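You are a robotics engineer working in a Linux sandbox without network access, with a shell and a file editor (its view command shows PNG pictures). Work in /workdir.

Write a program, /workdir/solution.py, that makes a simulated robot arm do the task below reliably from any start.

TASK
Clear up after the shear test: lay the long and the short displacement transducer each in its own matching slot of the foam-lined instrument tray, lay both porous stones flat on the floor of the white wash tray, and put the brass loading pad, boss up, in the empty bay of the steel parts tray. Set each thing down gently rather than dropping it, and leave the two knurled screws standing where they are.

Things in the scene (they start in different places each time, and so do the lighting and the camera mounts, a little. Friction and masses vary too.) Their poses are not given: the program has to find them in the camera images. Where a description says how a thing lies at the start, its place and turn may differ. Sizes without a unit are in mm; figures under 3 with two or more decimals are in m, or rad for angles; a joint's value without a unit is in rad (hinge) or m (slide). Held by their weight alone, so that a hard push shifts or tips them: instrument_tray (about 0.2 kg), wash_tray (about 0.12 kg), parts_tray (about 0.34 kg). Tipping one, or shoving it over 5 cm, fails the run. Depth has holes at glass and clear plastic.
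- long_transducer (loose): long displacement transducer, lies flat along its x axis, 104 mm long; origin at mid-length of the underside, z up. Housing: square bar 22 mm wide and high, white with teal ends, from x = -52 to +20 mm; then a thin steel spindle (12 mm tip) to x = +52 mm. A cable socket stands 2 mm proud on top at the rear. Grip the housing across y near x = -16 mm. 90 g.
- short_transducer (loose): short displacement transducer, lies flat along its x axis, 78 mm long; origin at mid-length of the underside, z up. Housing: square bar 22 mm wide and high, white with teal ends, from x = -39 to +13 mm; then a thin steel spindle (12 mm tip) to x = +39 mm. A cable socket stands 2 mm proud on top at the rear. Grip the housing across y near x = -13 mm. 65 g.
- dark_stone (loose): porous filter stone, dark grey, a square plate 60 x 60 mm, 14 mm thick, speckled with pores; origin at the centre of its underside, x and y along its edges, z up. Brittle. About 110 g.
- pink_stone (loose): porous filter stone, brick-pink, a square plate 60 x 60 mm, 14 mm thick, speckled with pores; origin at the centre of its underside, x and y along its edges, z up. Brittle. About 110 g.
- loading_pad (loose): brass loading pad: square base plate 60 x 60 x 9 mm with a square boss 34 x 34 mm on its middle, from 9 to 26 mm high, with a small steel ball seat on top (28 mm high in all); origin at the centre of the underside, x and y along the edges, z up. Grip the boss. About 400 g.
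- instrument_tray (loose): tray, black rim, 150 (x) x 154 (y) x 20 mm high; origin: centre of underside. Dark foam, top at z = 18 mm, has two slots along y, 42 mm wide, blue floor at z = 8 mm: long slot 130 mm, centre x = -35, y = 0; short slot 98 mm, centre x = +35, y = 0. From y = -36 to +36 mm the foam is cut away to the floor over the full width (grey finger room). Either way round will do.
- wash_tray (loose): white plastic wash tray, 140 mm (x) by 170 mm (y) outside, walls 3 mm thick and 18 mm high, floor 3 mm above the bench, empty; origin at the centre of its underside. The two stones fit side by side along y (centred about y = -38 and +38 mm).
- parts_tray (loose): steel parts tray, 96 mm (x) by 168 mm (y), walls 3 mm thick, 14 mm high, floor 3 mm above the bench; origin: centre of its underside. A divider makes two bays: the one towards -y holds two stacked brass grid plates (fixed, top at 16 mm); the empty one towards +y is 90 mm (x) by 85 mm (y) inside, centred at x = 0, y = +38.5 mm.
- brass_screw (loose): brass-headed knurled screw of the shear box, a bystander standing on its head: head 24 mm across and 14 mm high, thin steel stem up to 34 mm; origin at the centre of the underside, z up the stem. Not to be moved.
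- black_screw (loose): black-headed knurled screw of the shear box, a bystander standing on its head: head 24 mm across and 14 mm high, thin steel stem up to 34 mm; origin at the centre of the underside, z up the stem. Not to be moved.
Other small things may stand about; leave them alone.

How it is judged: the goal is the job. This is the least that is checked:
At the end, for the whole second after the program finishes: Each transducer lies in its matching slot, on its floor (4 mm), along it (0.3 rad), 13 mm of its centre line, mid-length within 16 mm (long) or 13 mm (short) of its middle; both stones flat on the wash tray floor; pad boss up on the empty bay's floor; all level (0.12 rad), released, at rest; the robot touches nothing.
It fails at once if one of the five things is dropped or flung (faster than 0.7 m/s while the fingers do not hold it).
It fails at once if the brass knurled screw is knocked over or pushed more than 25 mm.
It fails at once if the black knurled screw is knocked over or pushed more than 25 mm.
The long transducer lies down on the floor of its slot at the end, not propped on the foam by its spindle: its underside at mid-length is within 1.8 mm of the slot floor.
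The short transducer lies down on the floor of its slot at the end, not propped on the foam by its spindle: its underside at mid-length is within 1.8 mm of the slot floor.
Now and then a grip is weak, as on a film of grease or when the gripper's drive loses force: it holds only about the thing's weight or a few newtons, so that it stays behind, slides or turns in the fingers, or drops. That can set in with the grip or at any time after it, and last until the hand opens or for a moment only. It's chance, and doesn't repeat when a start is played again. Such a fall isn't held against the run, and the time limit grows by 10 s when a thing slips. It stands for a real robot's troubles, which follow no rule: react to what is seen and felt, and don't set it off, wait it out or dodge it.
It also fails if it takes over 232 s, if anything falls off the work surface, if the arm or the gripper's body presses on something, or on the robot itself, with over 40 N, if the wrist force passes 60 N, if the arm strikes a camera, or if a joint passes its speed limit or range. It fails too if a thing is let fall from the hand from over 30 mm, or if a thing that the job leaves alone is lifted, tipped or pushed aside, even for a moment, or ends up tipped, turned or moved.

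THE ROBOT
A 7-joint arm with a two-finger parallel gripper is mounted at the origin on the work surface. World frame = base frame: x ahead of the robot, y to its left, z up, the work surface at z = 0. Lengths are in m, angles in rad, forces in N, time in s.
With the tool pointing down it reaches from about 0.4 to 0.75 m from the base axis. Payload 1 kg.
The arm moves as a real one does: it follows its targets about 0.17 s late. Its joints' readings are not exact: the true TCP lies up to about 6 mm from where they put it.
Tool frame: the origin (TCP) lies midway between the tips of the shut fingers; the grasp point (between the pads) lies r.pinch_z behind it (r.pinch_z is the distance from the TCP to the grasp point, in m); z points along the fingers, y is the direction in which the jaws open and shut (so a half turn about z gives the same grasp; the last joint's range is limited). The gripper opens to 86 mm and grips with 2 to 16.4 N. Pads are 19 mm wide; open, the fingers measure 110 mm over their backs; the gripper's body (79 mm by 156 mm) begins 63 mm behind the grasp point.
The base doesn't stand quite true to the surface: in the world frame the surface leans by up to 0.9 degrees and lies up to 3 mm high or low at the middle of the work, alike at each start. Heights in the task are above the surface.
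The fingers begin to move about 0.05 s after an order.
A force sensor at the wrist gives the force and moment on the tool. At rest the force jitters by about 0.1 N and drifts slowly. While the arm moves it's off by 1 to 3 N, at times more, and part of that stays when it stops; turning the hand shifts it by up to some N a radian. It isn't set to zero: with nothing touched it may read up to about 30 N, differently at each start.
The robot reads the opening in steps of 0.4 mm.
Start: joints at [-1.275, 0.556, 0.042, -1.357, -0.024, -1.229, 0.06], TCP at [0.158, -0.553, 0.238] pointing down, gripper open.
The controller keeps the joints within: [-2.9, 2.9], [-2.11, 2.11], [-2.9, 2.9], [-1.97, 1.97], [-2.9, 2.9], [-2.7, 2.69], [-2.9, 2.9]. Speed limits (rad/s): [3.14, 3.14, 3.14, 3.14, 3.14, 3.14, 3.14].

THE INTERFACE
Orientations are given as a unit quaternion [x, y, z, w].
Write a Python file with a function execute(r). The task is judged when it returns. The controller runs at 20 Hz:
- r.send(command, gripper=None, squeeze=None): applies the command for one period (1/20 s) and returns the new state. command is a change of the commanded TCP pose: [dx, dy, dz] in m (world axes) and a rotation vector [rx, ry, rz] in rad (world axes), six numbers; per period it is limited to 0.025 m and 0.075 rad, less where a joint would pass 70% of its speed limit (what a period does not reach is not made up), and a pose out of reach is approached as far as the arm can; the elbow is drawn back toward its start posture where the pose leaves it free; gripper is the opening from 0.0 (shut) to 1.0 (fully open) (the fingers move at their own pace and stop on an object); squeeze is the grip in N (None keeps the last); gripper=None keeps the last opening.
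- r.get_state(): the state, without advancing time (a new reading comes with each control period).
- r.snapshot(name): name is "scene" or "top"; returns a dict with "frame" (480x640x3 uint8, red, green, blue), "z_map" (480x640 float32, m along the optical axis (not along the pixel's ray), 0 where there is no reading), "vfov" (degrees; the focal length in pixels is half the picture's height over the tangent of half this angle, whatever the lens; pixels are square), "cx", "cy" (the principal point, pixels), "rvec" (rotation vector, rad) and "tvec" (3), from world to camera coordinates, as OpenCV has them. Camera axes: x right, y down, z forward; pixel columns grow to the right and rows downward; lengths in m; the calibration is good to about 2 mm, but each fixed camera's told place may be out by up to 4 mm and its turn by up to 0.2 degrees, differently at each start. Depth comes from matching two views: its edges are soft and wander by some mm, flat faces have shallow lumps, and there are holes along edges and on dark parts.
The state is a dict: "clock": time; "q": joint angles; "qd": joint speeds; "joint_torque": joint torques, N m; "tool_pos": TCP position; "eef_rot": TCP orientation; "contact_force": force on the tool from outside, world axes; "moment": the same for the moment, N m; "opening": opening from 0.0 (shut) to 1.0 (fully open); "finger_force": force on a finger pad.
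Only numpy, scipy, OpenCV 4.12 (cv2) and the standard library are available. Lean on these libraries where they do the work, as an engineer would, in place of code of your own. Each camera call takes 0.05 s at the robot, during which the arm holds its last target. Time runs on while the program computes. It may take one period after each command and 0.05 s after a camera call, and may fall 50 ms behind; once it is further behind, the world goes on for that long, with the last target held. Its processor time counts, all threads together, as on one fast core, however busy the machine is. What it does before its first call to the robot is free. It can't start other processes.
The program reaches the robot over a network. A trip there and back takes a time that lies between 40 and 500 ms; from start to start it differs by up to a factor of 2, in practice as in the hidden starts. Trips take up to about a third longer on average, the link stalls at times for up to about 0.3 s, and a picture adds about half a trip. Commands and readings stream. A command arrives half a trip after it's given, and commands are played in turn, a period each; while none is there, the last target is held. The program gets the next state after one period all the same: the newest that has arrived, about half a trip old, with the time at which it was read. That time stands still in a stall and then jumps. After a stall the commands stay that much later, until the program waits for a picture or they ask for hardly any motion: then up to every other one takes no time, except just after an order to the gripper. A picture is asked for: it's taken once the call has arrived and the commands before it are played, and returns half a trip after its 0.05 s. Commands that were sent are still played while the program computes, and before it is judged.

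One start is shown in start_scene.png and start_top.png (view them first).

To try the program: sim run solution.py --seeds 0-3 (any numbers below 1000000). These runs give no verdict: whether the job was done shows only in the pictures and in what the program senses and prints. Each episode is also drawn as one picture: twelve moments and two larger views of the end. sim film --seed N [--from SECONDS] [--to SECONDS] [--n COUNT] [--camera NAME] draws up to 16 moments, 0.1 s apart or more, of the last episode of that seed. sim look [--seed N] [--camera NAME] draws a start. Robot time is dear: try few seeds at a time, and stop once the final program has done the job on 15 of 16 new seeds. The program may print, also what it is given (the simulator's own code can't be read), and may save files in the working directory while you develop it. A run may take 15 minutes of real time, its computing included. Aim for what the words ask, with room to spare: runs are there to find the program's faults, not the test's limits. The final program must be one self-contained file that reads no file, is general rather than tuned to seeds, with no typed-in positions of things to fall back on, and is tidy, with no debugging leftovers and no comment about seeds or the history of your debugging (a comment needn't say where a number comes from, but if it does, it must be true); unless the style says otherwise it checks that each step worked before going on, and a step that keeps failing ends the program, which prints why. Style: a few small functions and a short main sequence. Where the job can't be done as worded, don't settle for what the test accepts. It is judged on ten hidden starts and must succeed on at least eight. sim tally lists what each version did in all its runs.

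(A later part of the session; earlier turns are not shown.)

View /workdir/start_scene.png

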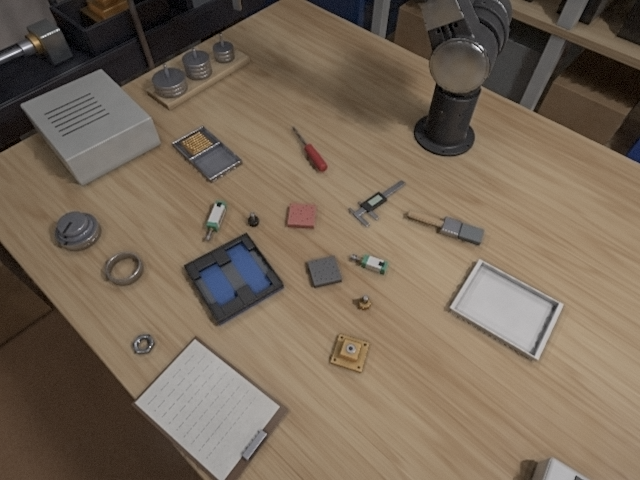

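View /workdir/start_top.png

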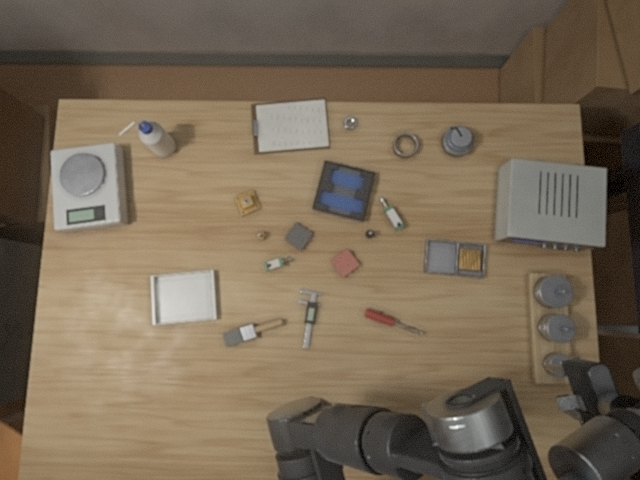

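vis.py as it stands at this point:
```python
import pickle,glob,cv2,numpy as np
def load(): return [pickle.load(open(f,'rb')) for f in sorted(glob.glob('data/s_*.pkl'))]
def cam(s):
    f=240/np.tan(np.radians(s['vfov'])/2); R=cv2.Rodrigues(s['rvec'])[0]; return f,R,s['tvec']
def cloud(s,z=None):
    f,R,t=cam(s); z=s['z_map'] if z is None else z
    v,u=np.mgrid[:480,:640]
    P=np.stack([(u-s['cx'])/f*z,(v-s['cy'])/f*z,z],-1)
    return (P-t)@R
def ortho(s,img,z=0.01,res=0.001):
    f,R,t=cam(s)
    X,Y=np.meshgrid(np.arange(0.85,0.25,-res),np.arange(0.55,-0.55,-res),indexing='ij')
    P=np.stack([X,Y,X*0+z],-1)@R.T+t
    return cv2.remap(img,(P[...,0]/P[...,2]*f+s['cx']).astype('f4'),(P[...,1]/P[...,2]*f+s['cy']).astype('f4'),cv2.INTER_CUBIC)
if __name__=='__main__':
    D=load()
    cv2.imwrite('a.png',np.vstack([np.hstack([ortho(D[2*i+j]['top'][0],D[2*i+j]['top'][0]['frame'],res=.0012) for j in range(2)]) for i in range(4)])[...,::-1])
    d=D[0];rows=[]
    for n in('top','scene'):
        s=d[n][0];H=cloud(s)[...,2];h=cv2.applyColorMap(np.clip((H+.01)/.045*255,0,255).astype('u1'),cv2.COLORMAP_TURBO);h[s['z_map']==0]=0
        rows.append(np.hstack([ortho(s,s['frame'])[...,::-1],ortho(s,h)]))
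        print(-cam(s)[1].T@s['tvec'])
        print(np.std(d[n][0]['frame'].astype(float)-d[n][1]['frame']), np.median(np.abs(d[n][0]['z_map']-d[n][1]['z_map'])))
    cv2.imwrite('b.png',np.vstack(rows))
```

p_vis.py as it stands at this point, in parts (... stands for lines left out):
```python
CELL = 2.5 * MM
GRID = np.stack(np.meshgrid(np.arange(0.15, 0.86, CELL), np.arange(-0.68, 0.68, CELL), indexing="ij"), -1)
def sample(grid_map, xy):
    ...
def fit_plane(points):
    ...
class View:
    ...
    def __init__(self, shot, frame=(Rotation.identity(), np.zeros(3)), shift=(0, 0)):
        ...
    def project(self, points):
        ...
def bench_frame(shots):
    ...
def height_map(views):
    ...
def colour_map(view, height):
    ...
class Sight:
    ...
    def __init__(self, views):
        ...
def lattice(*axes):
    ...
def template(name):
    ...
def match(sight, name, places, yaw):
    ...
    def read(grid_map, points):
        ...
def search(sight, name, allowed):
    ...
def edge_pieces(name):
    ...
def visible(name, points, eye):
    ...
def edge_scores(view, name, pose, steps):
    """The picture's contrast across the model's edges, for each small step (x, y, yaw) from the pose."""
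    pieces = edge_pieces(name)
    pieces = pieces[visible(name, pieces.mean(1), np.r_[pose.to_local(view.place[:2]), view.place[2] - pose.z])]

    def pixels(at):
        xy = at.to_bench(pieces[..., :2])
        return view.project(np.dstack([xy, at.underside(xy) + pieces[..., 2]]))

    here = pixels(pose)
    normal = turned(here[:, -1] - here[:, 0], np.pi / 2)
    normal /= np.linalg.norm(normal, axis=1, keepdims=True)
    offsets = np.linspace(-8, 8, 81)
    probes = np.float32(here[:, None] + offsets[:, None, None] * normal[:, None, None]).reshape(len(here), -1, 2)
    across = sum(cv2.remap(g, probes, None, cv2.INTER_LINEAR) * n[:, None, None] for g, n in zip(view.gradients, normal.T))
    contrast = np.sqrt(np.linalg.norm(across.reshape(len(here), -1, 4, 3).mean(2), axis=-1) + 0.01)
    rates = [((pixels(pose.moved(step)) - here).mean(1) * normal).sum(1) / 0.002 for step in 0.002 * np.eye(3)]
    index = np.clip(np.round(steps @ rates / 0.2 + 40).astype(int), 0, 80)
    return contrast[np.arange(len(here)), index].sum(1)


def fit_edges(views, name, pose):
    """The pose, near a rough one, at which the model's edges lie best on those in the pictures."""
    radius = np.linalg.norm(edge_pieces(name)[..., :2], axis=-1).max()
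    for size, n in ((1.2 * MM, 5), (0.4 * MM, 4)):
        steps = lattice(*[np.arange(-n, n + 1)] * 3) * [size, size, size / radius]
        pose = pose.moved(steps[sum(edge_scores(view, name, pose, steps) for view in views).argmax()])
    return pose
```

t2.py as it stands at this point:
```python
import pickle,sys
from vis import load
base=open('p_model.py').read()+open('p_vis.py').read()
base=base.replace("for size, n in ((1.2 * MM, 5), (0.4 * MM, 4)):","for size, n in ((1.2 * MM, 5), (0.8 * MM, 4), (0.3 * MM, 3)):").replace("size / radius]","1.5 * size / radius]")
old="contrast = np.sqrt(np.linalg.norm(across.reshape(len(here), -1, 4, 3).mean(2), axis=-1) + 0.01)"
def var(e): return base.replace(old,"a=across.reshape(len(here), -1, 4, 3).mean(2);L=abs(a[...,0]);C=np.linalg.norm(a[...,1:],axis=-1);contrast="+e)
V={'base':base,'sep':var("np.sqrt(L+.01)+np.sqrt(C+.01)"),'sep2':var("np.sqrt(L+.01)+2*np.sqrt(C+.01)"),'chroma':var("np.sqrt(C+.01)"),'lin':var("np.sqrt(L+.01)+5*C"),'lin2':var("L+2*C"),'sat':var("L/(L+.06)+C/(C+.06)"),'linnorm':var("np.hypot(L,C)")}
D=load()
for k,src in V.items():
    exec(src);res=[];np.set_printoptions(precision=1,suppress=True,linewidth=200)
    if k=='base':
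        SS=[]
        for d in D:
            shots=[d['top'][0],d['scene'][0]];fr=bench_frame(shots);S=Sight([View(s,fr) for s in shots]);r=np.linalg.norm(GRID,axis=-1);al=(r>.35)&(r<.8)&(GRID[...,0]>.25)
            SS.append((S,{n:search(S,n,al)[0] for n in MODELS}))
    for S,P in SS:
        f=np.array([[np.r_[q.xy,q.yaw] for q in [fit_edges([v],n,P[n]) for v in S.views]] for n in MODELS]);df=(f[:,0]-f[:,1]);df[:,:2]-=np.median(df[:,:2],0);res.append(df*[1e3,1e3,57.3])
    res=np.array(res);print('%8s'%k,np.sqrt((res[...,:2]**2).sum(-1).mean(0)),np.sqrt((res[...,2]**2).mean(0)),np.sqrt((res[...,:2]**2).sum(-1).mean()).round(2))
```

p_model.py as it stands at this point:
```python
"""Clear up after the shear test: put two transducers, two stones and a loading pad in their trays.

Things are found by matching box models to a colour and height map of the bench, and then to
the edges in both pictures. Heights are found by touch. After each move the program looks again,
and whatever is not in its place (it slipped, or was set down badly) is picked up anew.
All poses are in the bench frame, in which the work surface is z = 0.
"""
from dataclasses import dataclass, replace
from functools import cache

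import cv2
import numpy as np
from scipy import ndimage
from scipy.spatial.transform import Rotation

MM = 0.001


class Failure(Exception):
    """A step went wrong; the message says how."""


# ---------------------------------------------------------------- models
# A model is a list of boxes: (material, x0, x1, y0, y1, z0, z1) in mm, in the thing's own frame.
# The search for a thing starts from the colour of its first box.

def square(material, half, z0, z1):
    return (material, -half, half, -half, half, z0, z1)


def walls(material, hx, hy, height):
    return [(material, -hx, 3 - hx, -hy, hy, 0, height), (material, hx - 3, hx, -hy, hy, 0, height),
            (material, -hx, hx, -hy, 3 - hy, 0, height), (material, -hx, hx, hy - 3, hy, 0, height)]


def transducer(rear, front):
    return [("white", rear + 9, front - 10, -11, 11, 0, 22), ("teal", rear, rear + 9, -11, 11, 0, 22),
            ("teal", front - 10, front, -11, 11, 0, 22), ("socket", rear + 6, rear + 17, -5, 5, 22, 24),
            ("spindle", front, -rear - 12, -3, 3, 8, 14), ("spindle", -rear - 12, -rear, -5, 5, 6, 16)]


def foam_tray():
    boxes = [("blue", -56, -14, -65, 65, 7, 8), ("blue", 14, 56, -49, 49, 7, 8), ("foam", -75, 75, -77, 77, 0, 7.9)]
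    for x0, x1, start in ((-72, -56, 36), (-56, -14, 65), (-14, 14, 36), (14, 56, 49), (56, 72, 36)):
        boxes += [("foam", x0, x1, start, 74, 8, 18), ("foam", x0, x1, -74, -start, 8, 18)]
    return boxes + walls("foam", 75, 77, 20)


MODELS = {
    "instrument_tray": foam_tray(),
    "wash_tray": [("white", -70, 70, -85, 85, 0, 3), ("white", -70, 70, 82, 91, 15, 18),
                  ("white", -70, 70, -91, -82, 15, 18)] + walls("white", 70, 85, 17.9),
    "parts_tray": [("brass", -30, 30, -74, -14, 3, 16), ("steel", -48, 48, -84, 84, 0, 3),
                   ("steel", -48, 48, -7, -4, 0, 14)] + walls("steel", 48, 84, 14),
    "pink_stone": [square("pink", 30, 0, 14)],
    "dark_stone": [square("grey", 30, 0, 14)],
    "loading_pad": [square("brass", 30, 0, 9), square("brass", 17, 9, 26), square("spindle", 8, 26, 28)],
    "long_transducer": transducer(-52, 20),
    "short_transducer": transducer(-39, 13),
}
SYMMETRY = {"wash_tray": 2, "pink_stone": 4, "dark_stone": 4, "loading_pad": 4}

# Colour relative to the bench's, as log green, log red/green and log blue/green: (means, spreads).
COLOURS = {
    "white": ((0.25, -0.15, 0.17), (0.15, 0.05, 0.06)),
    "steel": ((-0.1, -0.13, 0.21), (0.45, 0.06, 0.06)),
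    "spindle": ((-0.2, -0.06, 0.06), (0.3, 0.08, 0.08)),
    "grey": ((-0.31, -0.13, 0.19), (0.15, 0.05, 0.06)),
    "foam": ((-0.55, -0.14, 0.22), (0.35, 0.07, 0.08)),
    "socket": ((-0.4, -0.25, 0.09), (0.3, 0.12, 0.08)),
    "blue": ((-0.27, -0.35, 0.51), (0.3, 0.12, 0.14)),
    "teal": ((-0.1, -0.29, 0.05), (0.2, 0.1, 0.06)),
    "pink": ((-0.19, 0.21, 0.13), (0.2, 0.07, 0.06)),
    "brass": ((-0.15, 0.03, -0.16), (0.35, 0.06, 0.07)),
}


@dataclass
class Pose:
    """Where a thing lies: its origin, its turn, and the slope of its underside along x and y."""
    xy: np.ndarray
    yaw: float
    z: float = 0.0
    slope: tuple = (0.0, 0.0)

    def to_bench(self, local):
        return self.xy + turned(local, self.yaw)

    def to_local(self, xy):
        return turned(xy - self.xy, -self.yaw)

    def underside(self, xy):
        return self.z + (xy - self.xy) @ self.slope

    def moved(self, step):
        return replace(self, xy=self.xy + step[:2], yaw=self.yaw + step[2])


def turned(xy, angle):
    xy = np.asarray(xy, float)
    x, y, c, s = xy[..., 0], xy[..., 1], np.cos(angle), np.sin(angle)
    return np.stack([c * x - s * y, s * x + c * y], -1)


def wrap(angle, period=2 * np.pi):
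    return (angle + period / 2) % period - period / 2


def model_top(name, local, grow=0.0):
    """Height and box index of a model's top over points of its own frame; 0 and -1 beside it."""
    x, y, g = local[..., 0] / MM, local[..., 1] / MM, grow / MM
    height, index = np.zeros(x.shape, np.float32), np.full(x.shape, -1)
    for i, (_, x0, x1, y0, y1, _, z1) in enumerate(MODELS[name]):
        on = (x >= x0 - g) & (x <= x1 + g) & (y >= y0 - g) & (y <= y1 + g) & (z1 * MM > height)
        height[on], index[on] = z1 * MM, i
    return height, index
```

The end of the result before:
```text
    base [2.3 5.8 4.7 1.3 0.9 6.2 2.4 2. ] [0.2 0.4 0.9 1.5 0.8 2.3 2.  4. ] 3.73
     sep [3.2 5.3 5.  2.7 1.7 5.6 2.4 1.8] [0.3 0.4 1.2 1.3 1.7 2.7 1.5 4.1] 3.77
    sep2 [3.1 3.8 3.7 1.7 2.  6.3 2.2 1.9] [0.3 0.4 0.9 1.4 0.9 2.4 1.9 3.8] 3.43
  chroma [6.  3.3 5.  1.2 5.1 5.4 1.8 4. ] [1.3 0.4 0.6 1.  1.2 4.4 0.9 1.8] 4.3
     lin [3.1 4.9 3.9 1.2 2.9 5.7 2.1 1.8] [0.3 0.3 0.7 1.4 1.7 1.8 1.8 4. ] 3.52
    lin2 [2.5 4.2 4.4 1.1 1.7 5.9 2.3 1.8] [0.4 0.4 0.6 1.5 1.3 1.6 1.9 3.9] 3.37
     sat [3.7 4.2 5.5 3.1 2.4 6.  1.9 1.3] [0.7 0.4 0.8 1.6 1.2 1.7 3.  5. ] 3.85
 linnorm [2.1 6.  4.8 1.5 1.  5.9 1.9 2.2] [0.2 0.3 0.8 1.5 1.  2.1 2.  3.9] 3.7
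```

```bash
cd /workdir; python3 - <<'E'
s=open('p_vis.py').read()
s=s.replace("for size, n in ((1.2 * MM, 5), (0.4 * MM, 4)):","for size, n in ((1.2 * MM, 5), (0.8 * MM, 4), (0.3 * MM, 3)):").replace("size / radius]","1.5 * size / radius]")
s=s.replace("""    contrast = np.sqrt(np.linalg.norm(across.reshape(len(here), -1, 4, 3).mean(2), axis=-1) + 0.01)
""","""    across = across.reshape(len(here), -1, 4, 3).mean(2)
    contrast = np.sqrt(np.abs(across[..., 0]) + 0.01) + 2 * np.sqrt(np.linalg.norm(across[..., 1:], axis=-1) + 0.01)
""")
open('p_vis.py','w').write(s)
E
cat > p_world.py <<'E'


def resting(sight, name, pose, floor):
    """The pose with its height: flat on the floor, unless depth shows the thing raised or leaning."""
    local = lattice(*[np.arange(-52, 53, 2) * MM] * 2)
    top = model_top(name, local)[0].reshape(53, 53)
    level = (ndimage.minimum_filter(top, 5) > 8 * MM) & (ndimage.morphological_gradient(top, 5) < 3 * MM)
    xy = pose.to_bench(local[level.ravel()])
    rise = sample(sight.height, xy) - top[level] - floor
    spread = xy - xy.mean(0)
    slope = np.linalg.solve(spread.T @ spread / len(xy) + np.eye(2) * (6 * MM) ** 2, spread.T @ rise / len(xy))
    log("   rest", name, round(rise.mean() * 1e3, 1), slope.round(3))
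    if rise.mean() < 3.5 * MM and np.linalg.norm(slope) < 0.13:
        return replace(pose, z=floor, slope=(0.0, 0.0))
    return replace(pose, z=floor + max(rise.mean() + (pose.xy - xy.mean(0)) @ slope, MM), slope=tuple(slope))


def relief(name, pose, grow=0.0):
    """A thing's heights as a map of the bench."""
    heights = np.zeros(GRID.shape[:2], np.float32)
    i, j = np.round((pose.xy - GRID[0, 0]) / CELL).astype(int)
    crop = np.s_[max(i - 55, 0):i + 55, max(j - 55, 0):j + 55]
    top, index = model_top(name, pose.to_local(GRID[crop]), grow)
    heights[crop] = np.where(index >= 0, top + pose.underside(GRID[crop]), 0)
    return heights


def distance_to(mask):
    return cv2.distanceTransform(np.uint8(~mask), cv2.DIST_L2, 5) * CELL


class Bench:
    """Where everything lies, as last seen."""

    def __init__(self, r):
        self.r = r
        shots = self.shoot()
        self.frame = bench_frame(shots)
        self.shifts = np.zeros((2, 2))
        self.poses = {}
        self.see(shots)
        for name in MODELS:
            self.locate(name)
        # Each camera's calibration is a little out; both are shifted to meet half-way.
        fits = [[fit_edges([view], name, pose).xy for view in self.sight.views] for name, pose in self.poses.items()]
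        apart = np.median([b - a for a, b in fits], axis=0)
        self.shifts = np.array([apart, -apart]) / 2
        self.see(shots)
        for name in MODELS:
            self.locate(name)

    def shoot(self):
        shots = [self.r.snapshot(camera) for camera in ("top", "scene")]
        record("shots", shots)
        return shots

    def see(self, shots):
        self.sight = Sight([View(shot, self.frame, shift) for shot, shift in zip(shots, self.shifts)])

    def look(self, moved, expected):
        """Look again after one thing was handled; it is sought first where it is expected."""
        self.see(self.shoot())
        for name in MODELS:
            if name != moved:
                self.follow(name)
        self.locate(moved, expected)

    def free_for(self, name):
        """The part of the map in which to seek a thing: in reach, and not where its look-alike is."""
        allowed = np.abs(np.linalg.norm(GRID, axis=-1) - 0.57) < 0.25
        twin = {"long_transducer": "short_transducer", "short_transducer": "long_transducer"}.get(name)
        return allowed & (relief(twin, self.poses[twin], 3 * MM) == 0) if twin in self.poses else allowed

    def locate(self, name, expected=None):
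        allowed, score = self.free_for(name), 0
        if expected is not None:
            pose, score = search(self.sight, name, allowed & near(expected))
        if score < 0.72:
            pose, score = search(self.sight, name, allowed)
        log("   locate", name, round(score, 2))
        if score < 0.55:
            raise GiveUp(f"cannot find the {name}")
        self.refine(name, pose)

    def follow(self, name):
        """Update a thing that should not have moved far; if it is hidden, it keeps its pose."""
        pose = self.poses[name]
        if name not in FLOORS:
            pose, score = search(self.sight, name, self.free_for(name) & near(pose.xy))
            log("   follow", name, round(score, 2))
            if score < 0.65:
                return
        self.refine(name, pose)

    def refine(self, name, pose):
        if name not in FLOORS:
            floor = max(z * (model_top(tray, self.poses[tray].to_local(pose.xy[None]))[1][0] >= 0) for tray, z in FLOORS.items())
            pose = resting(self.sight, name, pose, floor)
        self.poses[name] = fit_edges(self.sight.views, name, pose)

    def obstacles(self, but):
        """Height maps of the known things (but those named), and of all else that stands about."""
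        known = np.max([relief(name, pose, CELL / 2) for name, pose in self.poses.items() if name not in but], axis=0)
        explained = np.any([relief(name, pose, 8 * MM) > 0 for name, pose in self.poses.items()], axis=0)
        flat_metal = self.sight.misfit["steel"] < 0.3
        other = np.maximum(self.sight.height, 7 * MM * flat_metal) * ~explained
        solid = cv2.morphologyEx(np.uint8(other > 5.5 * MM), cv2.MORPH_OPEN, np.ones((3, 3)))
        return known, other * solid


def near(xy):
    return np.linalg.norm(GRID - xy, axis=-1) < 0.045


# ---------------------------------------------------------------- the job, and plans for it

@dataclass
class Job:
    """How a thing is gripped and where it goes."""
    tray: str
    bays: tuple       # centres of its possible places, in the tray's frame
    room: tuple       # half the size of such a place
    grip_x: float     # the grip's place along the thing's x axis
    width: float      # the thing's width there
    seat: float       # height of the ledge that the fingertips come down on
    top: float        # height of the gripped faces' upper edge
    gap: float        # the widest useful gap between each open finger and the thing
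    squeeze: float


STONE = Job("wash_tray", ((0, 0.040), (0, -0.040)), (0.067, 0.042), 0, 0.060, 0, 0.014, 0.013, 13)
JOBS = {
    "pink_stone": STONE,
    "dark_stone": STONE,
    "loading_pad": Job("parts_tray", ((0, 0.0385),), (0.045, 0.0425), 0, 0.034, 0.009, 0.026, 0.012, 16.4),
    "long_transducer": Job("instrument_tray", ((-0.035, 0),), (0.021, 0.065), -0.016, 0.022, 0, 0.022, 0.016, 15),
    "short_transducer": Job("instrument_tray", ((0.035, 0),), (0.021, 0.049), -0.013, 0.022, 0, 0.022, 0.016, 15),
}


def bay_for(bench, name):
    """The centre of a thing's place in its tray's frame: the nearest one that no other thing has."""
    job = JOBS[name]
    tray = bench.poses[job.tray]
    others = [tray.to_local(bench.poses[other].xy) for other in JOBS if other != name]

    def cost(bay):
        taken = any((np.abs(xy - bay) < job.room).all() for xy in others)
        return taken, np.linalg.norm(tray.to_local(bench.poses[name].xy) - bay)

    return np.array(min(job.bays, key=cost))


def in_place(bench, name):
    """Whether a thing lies flat on the floor of its place, clear of the sides."""
    job, pose = JOBS[name], bench.poses[name]
    tray = bench.poses[job.tray]
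    corners = np.vstack([lattice(box[1:3], box[3:5]) for box in MODELS[name]]) * MM
    spare = (job.room - np.abs(tray.to_local(pose.to_bench(corners)) - bay_for(bench, name))).min()
    straight = name in SYMMETRY or abs(wrap(pose.yaw - tray.yaw - np.pi / 2, np.pi)) < 0.15
    return pose.z == FLOORS[job.tray] and spare > 2 * MM and straight


@dataclass
class Plan:
    """The hand's place and turn for picking and for placing, and how far it opens."""
    pick: np.ndarray
    pick_yaw: float
    place: np.ndarray
    place_yaw: float
    opening: float
    grip: np.ndarray  # the grip's place in the thing's frame


def azimuth(xy):
    return np.arctan2(xy[1], xy[0])


def plan_move(bench, name, attempt):
    """Choose the grip with the most room for the fingers and, after that, the least turning."""
    job, pose = JOBS[name], bench.poses[name]
    tray = bench.poses[job.tray]
    goal = tray.to_bench(bay_for(bench, name))
    room = distance_to(np.maximum(*bench.obstacles([name])) > pose.z + job.seat + 4 * MM)
    finger = lattice(np.linspace(-0.0095, 0.0095, 5), np.linspace(0, 0.012, 3))
    options = []
    for quarter, slide, gap in product(range(0, 4, 1 if name in SYMMETRY else 2), (0, -7 * MM, 7 * MM),
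                                       np.linspace(job.gap, 5 * MM, 5)):
        grip = np.array([job.grip_x, 0]) + turned([slide, 0], quarter * np.pi / 2)
        pick = pose.to_bench(grip)
        twist = wrap(pose.yaw + quarter * np.pi / 2 - azimuth(pick))
        pick_yaw = azimuth(pick) + twist
        outline = finger + [0, job.width / 2 + gap]
        clear = sample(room, pick + turned(np.vstack([outline, -outline]), pick_yaw)).min()
        for side in (-1, 1):
            place_twist = wrap(tray.yaw + side * np.pi / 2 - azimuth(goal))
            place_yaw = azimuth(goal) + place_twist
            place = goal + turned(grip, pose.yaw + place_yaw - pick_yaw)
            turning = abs(place_yaw - pick_yaw) + abs(place_twist - twist) + 0.3 * abs(twist)
            variety = 4 * MM * (attempt > 1 and quarter % 2 == attempt % 2)
            merit = min(clear, gap) + 0.2 * min(clear, 0.025) - 0.25 * abs(slide) - 0.3 * MM * turning + variety
            if max(abs(twist), abs(place_twist)) < MAX_TWIST:
                options.append((merit, Plan(pick, pick_yaw, place, place_yaw, job.width + 2 * gap, grip), clear))
    log("  clear", round(max(options, key=lambda option: option[0])[2] * 1e3, 1))
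    return max(options, key=lambda option: option[0])[1]


def plan_route(bench, name, start, end):
    """A curve for carrying that keeps away from other things, and the height that clears what it passes."""
    known, other = bench.obstacles([name, JOBS[name].tray])
    radius = np.linalg.norm(GRID, axis=-1)
    cost = (1 + 40 * np.exp(-(distance_to(other > 0) / 0.06) ** 2) + 8 * np.exp(-(distance_to(known > 0) / 0.05) ** 2)
            + 3000 * np.maximum(np.abs(radius - 0.58) - 0.15, 0))
    s = np.linspace(0, 1, 60)[:, None]
    bends = lattice(np.linspace(-0.6, 0.6, 25), np.linspace(-0.2, 0.2, 9), np.linspace(-0.1, 0.1, 5))
    aside = bends @ np.sin(np.pi * s * [1, 2, 3]).T
    routes = start + s * (end - start) + aside[..., None] * turned(end - start, np.pi / 2)
    lengths = np.linalg.norm(np.diff(routes, axis=1), axis=-1)
    route = routes[(sample(cost, routes[:, 1:]) * lengths).sum(1).argmin()]
    tallest = sample(ndimage.maximum_filter(np.maximum(known, other), 49), route).max()
    return route, max(tallest, 0.020) + 0.022


# ---------------------------------------------------------------- the arm

class Arm:
    """Moves the downward-pointing hand in the bench frame, keeping track of what it has commanded."""

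    def __init__(self, r, frame):
        self.r, self.frame = r, frame
        self.state = r.get_state()
        self.held = None  # the width between the fingers while they hold something
        self.adopt_measured()

    @property
    def clock(self):
        return self.state["clock"]

    @property
    def position(self):
        return self.frame[0].inv().apply(self.state["tool_pos"] - self.frame[1])

    @property
    def opening(self):
        return self.state["opening"] * FULL_OPENING

    @property
    def lift(self):
        return self.state["contact_force"][2]

    def adopt_measured(self):
        self.target = self.position
        self.rotation = Rotation.from_quat(self.state["eef_rot"])
        heading = azimuth((self.frame[0].inv() * self.rotation).apply([1, 0, 0]))
        self.yaw = azimuth(self.target) + wrap(heading - azimuth(self.target))

    def step(self, target=None, yaw=None, **hand):
        """One control period towards a target; without one the arm stays where it is."""
        command = np.zeros(6)
        if target is not None:
            command[:3] = self.frame[0].apply(target - self.target)
            self.target = np.array(target)
        if yaw is not None:
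            rotation = self.frame[0] * Rotation.from_euler("xz", [np.pi, yaw])
            command[3:] = (rotation * self.rotation.inv()).as_rotvec()
            self.rotation, self.yaw = rotation, yaw
        self.state = self.r.send(command, **hand)
        record("step", (self.target, self.position, self.held, self.state))
        if self.held and self.opening < self.held - 8 * MM:
            self.held = None
            raise Failure("it slipped out of the fingers")

    def wait(self, done, limit):
        """Stand still until done() holds (True) or the time limit has passed (False)."""
        start = self.clock
        while self.clock < start + limit:
            self.step()
            if done():
                return True
        return False

    def follow(self, points, yaw, speed):
        """Run smoothly through the points, turning evenly to the yaw."""
        points = np.vstack([self.target, points])
        along = np.r_[0, np.cumsum(np.linalg.norm(np.diff(points, axis=0), axis=1))]
        duration = max(1.5 * along[-1] / speed, 1.5 * abs(yaw - self.yaw) / TURN_SPEED, (6 * along[-1] / ACCELERATION) ** 0.5)
        first_yaw = self.yaw
        for t in np.linspace(0, 1, int(duration / PERIOD) + 3)[1:]:
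            s = t * t * (3 - 2 * t)
            self.step([np.interp(s * along[-1], along, axis) for axis in points.T], first_yaw + s * (yaw - first_yaw))

    def vertical(self, z, speed=0.2):
        self.follow([*self.target[:2], z], self.yaw, speed)

    def swing(self, xy, z, yaw):
        """Travel round the base."""
        s = np.linspace(0, 1, 40)[1:, None]
        start = np.r_[np.hypot(*self.target[:2]), azimuth(self.target), self.target[2]]
        radius, angle, height = (start + s * (np.r_[np.hypot(*xy), azimuth(xy), z] - start)).T
        self.follow(np.c_[radius * np.cos(angle), radius * np.sin(angle), height], yaw, 0.55)

    def settle(self):
        """Wait until the hand rests at its target, and make up for what the controller fell short."""
        goal, yaw = self.target, self.yaw

        def arrived():
            return np.linalg.norm(self.position - goal) < 1.5 * MM and np.abs(self.state["qd"]).max() < 0.02

        for _ in range(3):
            if self.wait(arrived, 1.7):
                return
            log("  settle short", ((self.position - goal) * 1e3).round(1), self.state["q"].round(2))
            self.adopt_measured()
            self.follow(goal, yaw, 0.1)
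        if np.linalg.norm(self.position - goal) > 4 * MM:
            raise GiveUp(f"the arm cannot reach {goal.round(3)}")

    def feel_down(self, expected, lowest, force):
        """Go down until the wrist's upward force passes `force`; the height of the touch, or None.

        The readings come late, so the command may lead the measured height only by a little.
        That bounds the force of a touch, and the more so where one is expected.
        """
        sag, start = self.target[2] - self.position[2], self.clock
        while self.lift < force and self.position[2] > lowest + 0.7 * MM:
            if self.clock > start + 20:
                raise GiveUp("the hand makes no headway going down")
            z = self.position[2]
            allowed = max(z - 6 * MM, min(expected + MM, z - 2 * MM), lowest) + sag
            self.step(self.target - [0, 0, np.clip(self.target[2] - allowed, 0, MM)])
        touch = self.position[2] if self.lift >= force else None
        self.vertical(self.position[2] + sag)
        return touch

    def grip(self, width, squeeze):
        for opening in np.linspace(self.opening, width - 10 * MM, 10):
            self.step(gripper=opening / FULL_OPENING, squeeze=squeeze)
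        self.step(gripper=0.0)
        firm = self.wait(lambda: self.state["finger_force"] > 0.7 * squeeze, 2.0)
        self.wait(lambda: False, 0.15)
        log("  grip", round(self.opening * 1e3, 1), round(self.state["finger_force"], 1))
        if not firm or abs(self.opening - width) > 5 * MM:
            raise Failure(f"poor grip, {self.opening / MM:.0f} mm wide with {self.state['finger_force']:.0f} N")
        self.held = self.opening

    def release(self, opening):
        self.held = None
        self.step(gripper=opening / FULL_OPENING)
        if not self.wait(lambda: self.opening > opening - 3 * MM, 2.0):
            log("  release short")

    def park(self):
        """Rise and swing out of the cameras' way, to the nearer side."""
        self.vertical(TRAVEL_HEIGHT, 0.25)
        side = np.copysign(PARK_AZIMUTH, self.target[1])
        self.swing(turned([0.55, 0], side), PARK_HEIGHT, side + np.clip(self.yaw - azimuth(self.target), -1, 1))
        for _ in range(4):
            self.step()


# ---------------------------------------------------------------- picking and placing

class Aim:
    """The offset between where the arm says its fingertips are and where the cameras and the bench have them."""

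    def __init__(self):
        self.xy, self.z = np.zeros(2), 0.0
        self.doubt = np.eye(2) * (3.5 * MM) ** 2

    def learn(self, plan, pose):
        """A Kalman update from where a thing came to lie. The jaws centre it across the grip;
        along the grip it keeps the offset with which it was picked."""
        along, across = turned(np.eye(2), plan.place_yaw)
        model = np.array([across, along - turned([1, 0], plan.pick_yaw)])
        miss = np.array([across, along]) @ (pose.to_bench(plan.grip) - plan.place)
        log("  miss", (miss * 1e3).round(1), "aim", (self.xy * 1e3).round(1))
        record("miss", (plan.__dict__, miss, self.xy.copy()))
        if np.abs(miss).max() < 14 * MM:
            gain = self.doubt @ model.T @ np.linalg.inv(model @ self.doubt @ model.T + np.eye(2) * (2.5 * MM) ** 2)
            self.xy = self.xy - gain @ miss
            self.doubt = self.doubt - gain @ model @ self.doubt + np.eye(2) * MM ** 2


def pick(arm, aim, job, pose, plan):
    """Grip a thing; returns the height of the fingertips above its underside."""
    underside = pose.underside(plan.pick) + aim.z
    ledge, top = underside + job.seat, underside + job.top
    arm.step(gripper=plan.opening / FULL_OPENING)
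    arm.swing(plan.pick + aim.xy, TRAVEL_HEIGHT, plan.pick_yaw)
    arm.vertical(max(top + 9 * MM + 0.03 * np.hypot(*pose.slope), 0.025))
    arm.settle()
    touch = arm.feel_down(ledge, ledge - 9 * MM, arm.lift + TOUCH_FORCE)
    log("  touch", touch and round((touch - ledge) * 1e3, 1), "t", round(arm.clock, 1))
    if touch is not None and touch > top - 6 * MM:
        raise Failure("a finger came down on something")
    if touch is not None and not any(pose.slope) and abs(touch - ledge) < 7 * MM:
        aim.z, underside, ledge = aim.z + touch - ledge, touch - job.seat, touch
    arm.vertical(max(ledge, touch or ledge) + TIP_CLEARANCE)
    arm.grip(job.width, job.squeeze)
    return arm.target[2] - underside


def set_down(arm, job, floor):
    """Lower the held thing until it rests, with the fingertips expected at the height `floor`, and let go."""
    arm.vertical(floor + 0.021, 0.08)
    arm.settle()
    free = arm.lift
    touch = arm.feel_down(floor, floor - 9 * MM, free + TOUCH_FORCE)
    log("  down", touch and round((touch - floor) * 1e3, 1), "t", round(arm.clock, 1))
    if touch is not None and touch > floor + 3.5 * MM:
        # It has slid or turned in the fingers, or caught on an edge: a light grip lets it come down flat.
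        arm.step(squeeze=4)
        touch = arm.feel_down(floor, floor - MM, free + 12)
        log("  down again", touch and round((touch - floor) * 1e3, 1), "t", round(arm.clock, 1))
    arm.release(job.width + 12 * MM)


def transfer(arm, aim, bench, name, plan):
    job = JOBS[name]
    route, height = plan_route(bench, name, plan.pick, plan.place)
    record("route", (route, height))
    tips = pick(arm, aim, job, bench.poses[name], plan) + aim.z
    carry = max(height, bench.poses[name].z + 0.025) + tips
    arm.vertical(carry, 0.08)
    arm.follow(np.c_[route + aim.xy, np.full(len(route), carry)], plan.place_yaw, 0.25)
    set_down(arm, job, FLOORS[job.tray] + tips)


def put_away(arm, aim, bench, name, attempt):
    """One try at moving a thing to its place, and a look at what came of it."""
    plan = plan_move(bench, name, attempt)
    log(name, "t", round(arm.clock, 1), "pick", plan.pick.round(3), round(plan.pick_yaw, 2), "place", plan.place.round(3), round(plan.place_yaw, 2), "open", round(plan.opening, 3), plan.grip.round(3))
    try:
        transfer(arm, aim, bench, name, plan)
        smooth = True
    except Failure as trouble:
        print(f"{name}: {trouble}")
        arm.release(plan.opening if arm.opening > 10 * MM else arm.opening)
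        smooth = False
    let_go = arm.target[:2]
    arm.park()
    bench.look(name, let_go)
    if smooth and not any(bench.poses[name].slope):
        aim.learn(plan, bench.poses[name])


def execute(r):
    try:
        bench = Bench(r)
        arm, aim = Arm(r, bench.frame), Aim()
        attempts = dict.fromkeys(JOBS, 0)
        name = None
        while left := [thing for thing in JOBS if not in_place(bench, thing)]:
            name = name if name in left else left[0]
            attempts[name] += 1
            if attempts[name] > MAX_ATTEMPTS:
                raise GiveUp(f"the {name} is still not in place after {MAX_ATTEMPTS} tries")
            put_away(arm, aim, bench, name, attempts[name])
        print("All five things are in their places.")
    except GiveUp as reason:
        print(f"Stopped: {reason}.")
E
python3 - <<'E'
s=open('p_model.py').read()
s=s.replace('''MM = 0.001


class Failure(Exception):
    """A step went wrong; the message says how."""
''','''MM = 0.001
PERIOD = 0.05
FULL_OPENING = 0.086
TURN_SPEED = 1.2
ACCELERATION = 1.0
MAX_TWIST = 2.2         # of the hand against the direction from the base, well within the last joint's range
TRAVEL_HEIGHT = 0.14
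PARK_HEIGHT = 0.22
PARK_AZIMUTH = 1.28
TOUCH_FORCE = 3.0
TIP_CLEARANCE = 2 * MM  # of the fingertips above the surface they touched, when gripping
MAX_ATTEMPTS = 5


class Failure(Exception):
    """A try went wrong, and another one may work."""


class GiveUp(Exception):
    """The job cannot go on."""
''').replace("from functools import cache\n","from functools import cache\nfrom itertools import product\n")
s=s.replace('SYMMETRY = {','FLOORS = {"instrument_tray": 8 * MM, "wash_tray": 3 * MM, "parts_tray": 3 * MM}\nSYMMETRY = {')
open('p_model.py','w').write(s)
E
cat p_model.py p_vis.py p_world.py > dev.py
cat > hooks.py <<'E'


import pickle as _pk, time as _tm, traceback as _tb
_REC=[]
def record(k,v): _REC.append((k,v))
def log(*a):
    _REC.append(('log',' '.join(map(str,a))))
    if not a[0].startswith('   '): print(*a)
_ex=execute
def execute(r):
    try: _ex(r)
    except Exception: print(_tb.format_exc())
    sh=[v for k,v in _REC if k=='shots'][0]
    fn='/workdir/runs/r_%d_%d.pkl'%(_tm.time(),abs(sh[0]['rvec'][0])*1e5)
    _pk.dump(_REC,open(fn,'wb'));print(fn)
E
mkdir -p runs; cat > t3.py <<'E'
exec(open('dev.py').read())
def record(*a):pass
def log(*a):
    if 'rest' in a[0] or 'clear' in a[0]:print(*a[1:],end=' | ')
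from vis import load
import time
ims=[]
for d in load():
    class R:
        def snapshot(s,n): return d[n][1]
    t=time.time();b=Bench(R());print('\nT',time.time()-t,b.shifts[0]*2e3);t=time.time()
    k,o=b.obstacles([]);im=np.uint8(np.clip(np.dstack([k*8e3,k*8e3,(o>0)*100+o*5e3]),0,255));im=cv2.resize(im,None,fx=2,fy=2)
    px=lambda xy:np.int32((xy-GRID[0,0])[...,::-1]/CELL*2)
    for n in JOBS:
        p=plan_move(b,n,1);rt,h=plan_route(b,n,p.pick,p.place);print(round(h,3),in_place(b,n),end=' ; ')
        cv2.polylines(im,[px(rt)],False,(0,255,0))
        for xy,yaw,op in((p.pick,p.pick_yaw,p.opening),(p.place,p.place_yaw,JOBS[n].width+.012)):
            for sg in(1,-1): cv2.polylines(im,[px(xy+turned(sg*np.array([[-.0095,op/2],[.0095,op/2],[.0095,op/2+.012],[-.0095,op/2+.012]]),yaw))],True,(255,255,255))
    print('plan',time.time()-t);ims.append(im[::-1,::-1])
cv2.imwrite('a.png',np.vstack([np.hstack(ims[i:i+2]) for i in range(0,8,2)]))
E
OMP_NUM_THREADS=1 python3 t3.py
```

View /workdir/a.png

```text
pink_stone -1.8 [ 0.065 -0.006] | dark_stone -2.0 [0.009 0.036] | loading_pad -1.5 [0.012 0.001] | long_transducer -4.6 [0.124 0.068] | short_transducer -3.1 [0.001 0.022] | pink_stone -1.3 [ 0.042 -0.005] | dark_stone -1.7 [0.003 0.033] | loading_pad -0.7 [-0.041 -0.018] | long_transducer -2.5 [0.09  0.041] | short_transducer -2.4 [-0.025 -0.028] | 
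T 2.66936993598938 [-6.75 -0.15]
74.9 | 0.046 False ; 58.9 | 0.042 False ; 102.1 | 0.046 False ; 92.3 | 0.046 False ; 60.2 | 0.042 False ; plan 0.289534330368042
pink_stone -0.8 [-0.033 -0.004] | dark_stone -0.7 [-0.024 -0.021] | loading_pad -1.7 [ 0.044 -0.115] | long_transducer -1.7 [0.037 0.054] | short_transducer -2.5 [-0.026  0.058] | pink_stone -0.8 [-0.047 -0.005] | dark_stone -0.7 [-0.013 -0.02 ] | loading_pad -1.5 [ 0.022 -0.09 ] | long_transducer -2.1 [0.028 0.075] | short_transducer -2.5 [ 0.022 -0.074] | 
T 2.095682382583618 [ 4.95 -2.85]
53.0 | 0.046 False ; 35.0 | 0.042 False ; 58.1 | 0.046 False ; 32.8 | 0.046 False ; 52.5 | 0.042 False ; plan 0.29568910598754883
pink_stone -0.4 [ 0.011 -0.049] | dark_stone -0.9 [0.043 0.042] | loading_pad -1.0 [0.03  0.014] | long_transducer -3.7 [ 0.001 -0.097] | short_transducer -4.3 [ 0.05 -0.08] | pink_stone -0.1 [ 0.019 -0.007] | dark_stone -0.6 [0.035 0.04 ] | loading_pad -0.6 [ 0.039 -0.06 ] | long_transducer -3.2 [ 0.046 -0.016] | short_transducer -2.8 [ 0.    -0.026] | 
T 1.8413100242614746 [-4.35  4.3 ]
32.4 | 0.042 False ; 46.8 | 0.042 False ; 48.3 | 0.046 False ; 89.8 | 0.042 False ; 45.0 | 0.042 False ; plan 0.28862428665161133
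pink_stone -0.9 [ 0.022 -0.003] | dark_stone -0.8 [-0.008  0.01 ] | loading_pad 0.1 [-0.045  0.029] | long_transducer -3.4 [0.04  0.007] | short_transducer -3.9 [ 0.068 -0.044] | pink_stone -0.9 [-0.011 -0.014] | dark_stone -0.9 [-0.009  0.009] | loading_pad -0.1 [ 0.02  -0.002] | long_transducer -3.3 [0.036 0.004] | short_transducer -4.7 [-0.028 -0.094] | 
T 1.76479172706604 [0.8  4.45]
43.5 | 0.044 False ; 47.7 | 0.042 False ; 36.1 | 0.046 False ; 14.3 | 0.05 False ; 98.2 | 0.05 False ; plan 0.2992563247680664
pink_stone -1.3 [-0.     0.018] | dark_stone -1.5 [0.018 0.011] | loading_pad -1.9 [0.068 0.038] | long_transducer -2.5 [ 0.002 -0.012] | short_transducer -1.8 [-0.019 -0.052] | pink_stone -1.4 [0.022 0.019] | dark_stone -1.5 [0.016 0.01 ] | loading_pad -2.0 [0.068 0.039] | long_transducer -2.6 [0.025 0.022] | short_transducer -1.9 [ 0.016 -0.066] | 
T 1.727921962738037 [ 1.55 -1.  ]
41.2 | 0.042 False ; 28.1 | 0.05 False ; 33.9 | 0.044 False ; 13.4 | 0.05 False ; 27.9 | 0.05 False ; plan 0.30555248260498047
pink_stone -0.4 [0.019 0.043] | dark_stone -1.2 [-0.022 -0.017] | loading_pad -0.0 [0.02  0.066] | long_transducer -2.9 [-0.023  0.121] | short_transducer -1.0 [0.029 0.048] | pink_stone -0.5 [0.011 0.05 ] | dark_stone -1.1 [-0.002 -0.026] | loading_pad -0.3 [-0.036 -0.048] | long_transducer -2.9 [-0.007  0.077] | short_transducer -1.4 [0.017 0.036] | 
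T 1.8239331245422363 [4.1  2.75]
55.4 | 0.044 False ; 63.3 | 0.042 False ; 75.8 | 0.042 False ; 20.8 | 0.046 False ; 55.9 | 0.042 False ; plan 0.31055545806884766
pink_stone -1.3 [-0.013  0.013] | dark_stone -1.2 [ 0.031 -0.004] | loading_pad -0.3 [-0.05 -0.  ] | long_transducer -3.0 [ 0.038 -0.051] | short_transducer -2.8 [0.09  0.026] | pink_stone -1.3 [-0.011  0.013] | dark_stone -1.2 [ 0.031 -0.004] | loading_pad -0.4 [-0.045 -0.006] | long_transducer -3.0 [ 0.032 -0.061] | short_transducer -3.1 [0.097 0.019] | 
T 1.8765575885772705 [0.5  1.35]
48.8 | 0.042 False ; 26.9 | 0.042 False ; 65.9 | 0.046 False ; 74.9 | 0.042 False ; 27.2 | 0.042 False ; plan 0.2996551990509033
pink_stone -2.6 [ 0.004 -0.015] | dark_stone -0.2 [ 0.01  -0.013] | loading_pad -1.1 [ 0.01  -0.084] | long_transducer -3.3 [0.018 0.034] | short_transducer -1.8 [0.029 0.01 ] | pink_stone -2.6 [ 0.003 -0.004] | dark_stone -0.3 [0.005 0.002] | loading_pad -1.3 [ 0.011 -0.095] | long_transducer -4.1 [0.028 0.034] | short_transducer -1.6 [-0.042  0.03 ] | 
T 1.7615833282470703 [0.4  3.25]
37.3 | 0.042 False ; 21.8 | 0.046 False ; 55.3 | 0.042 False ; 28.8 | 0.05 False ; 69.1 | 0.05 False ; plan 0.29505395889282227
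```

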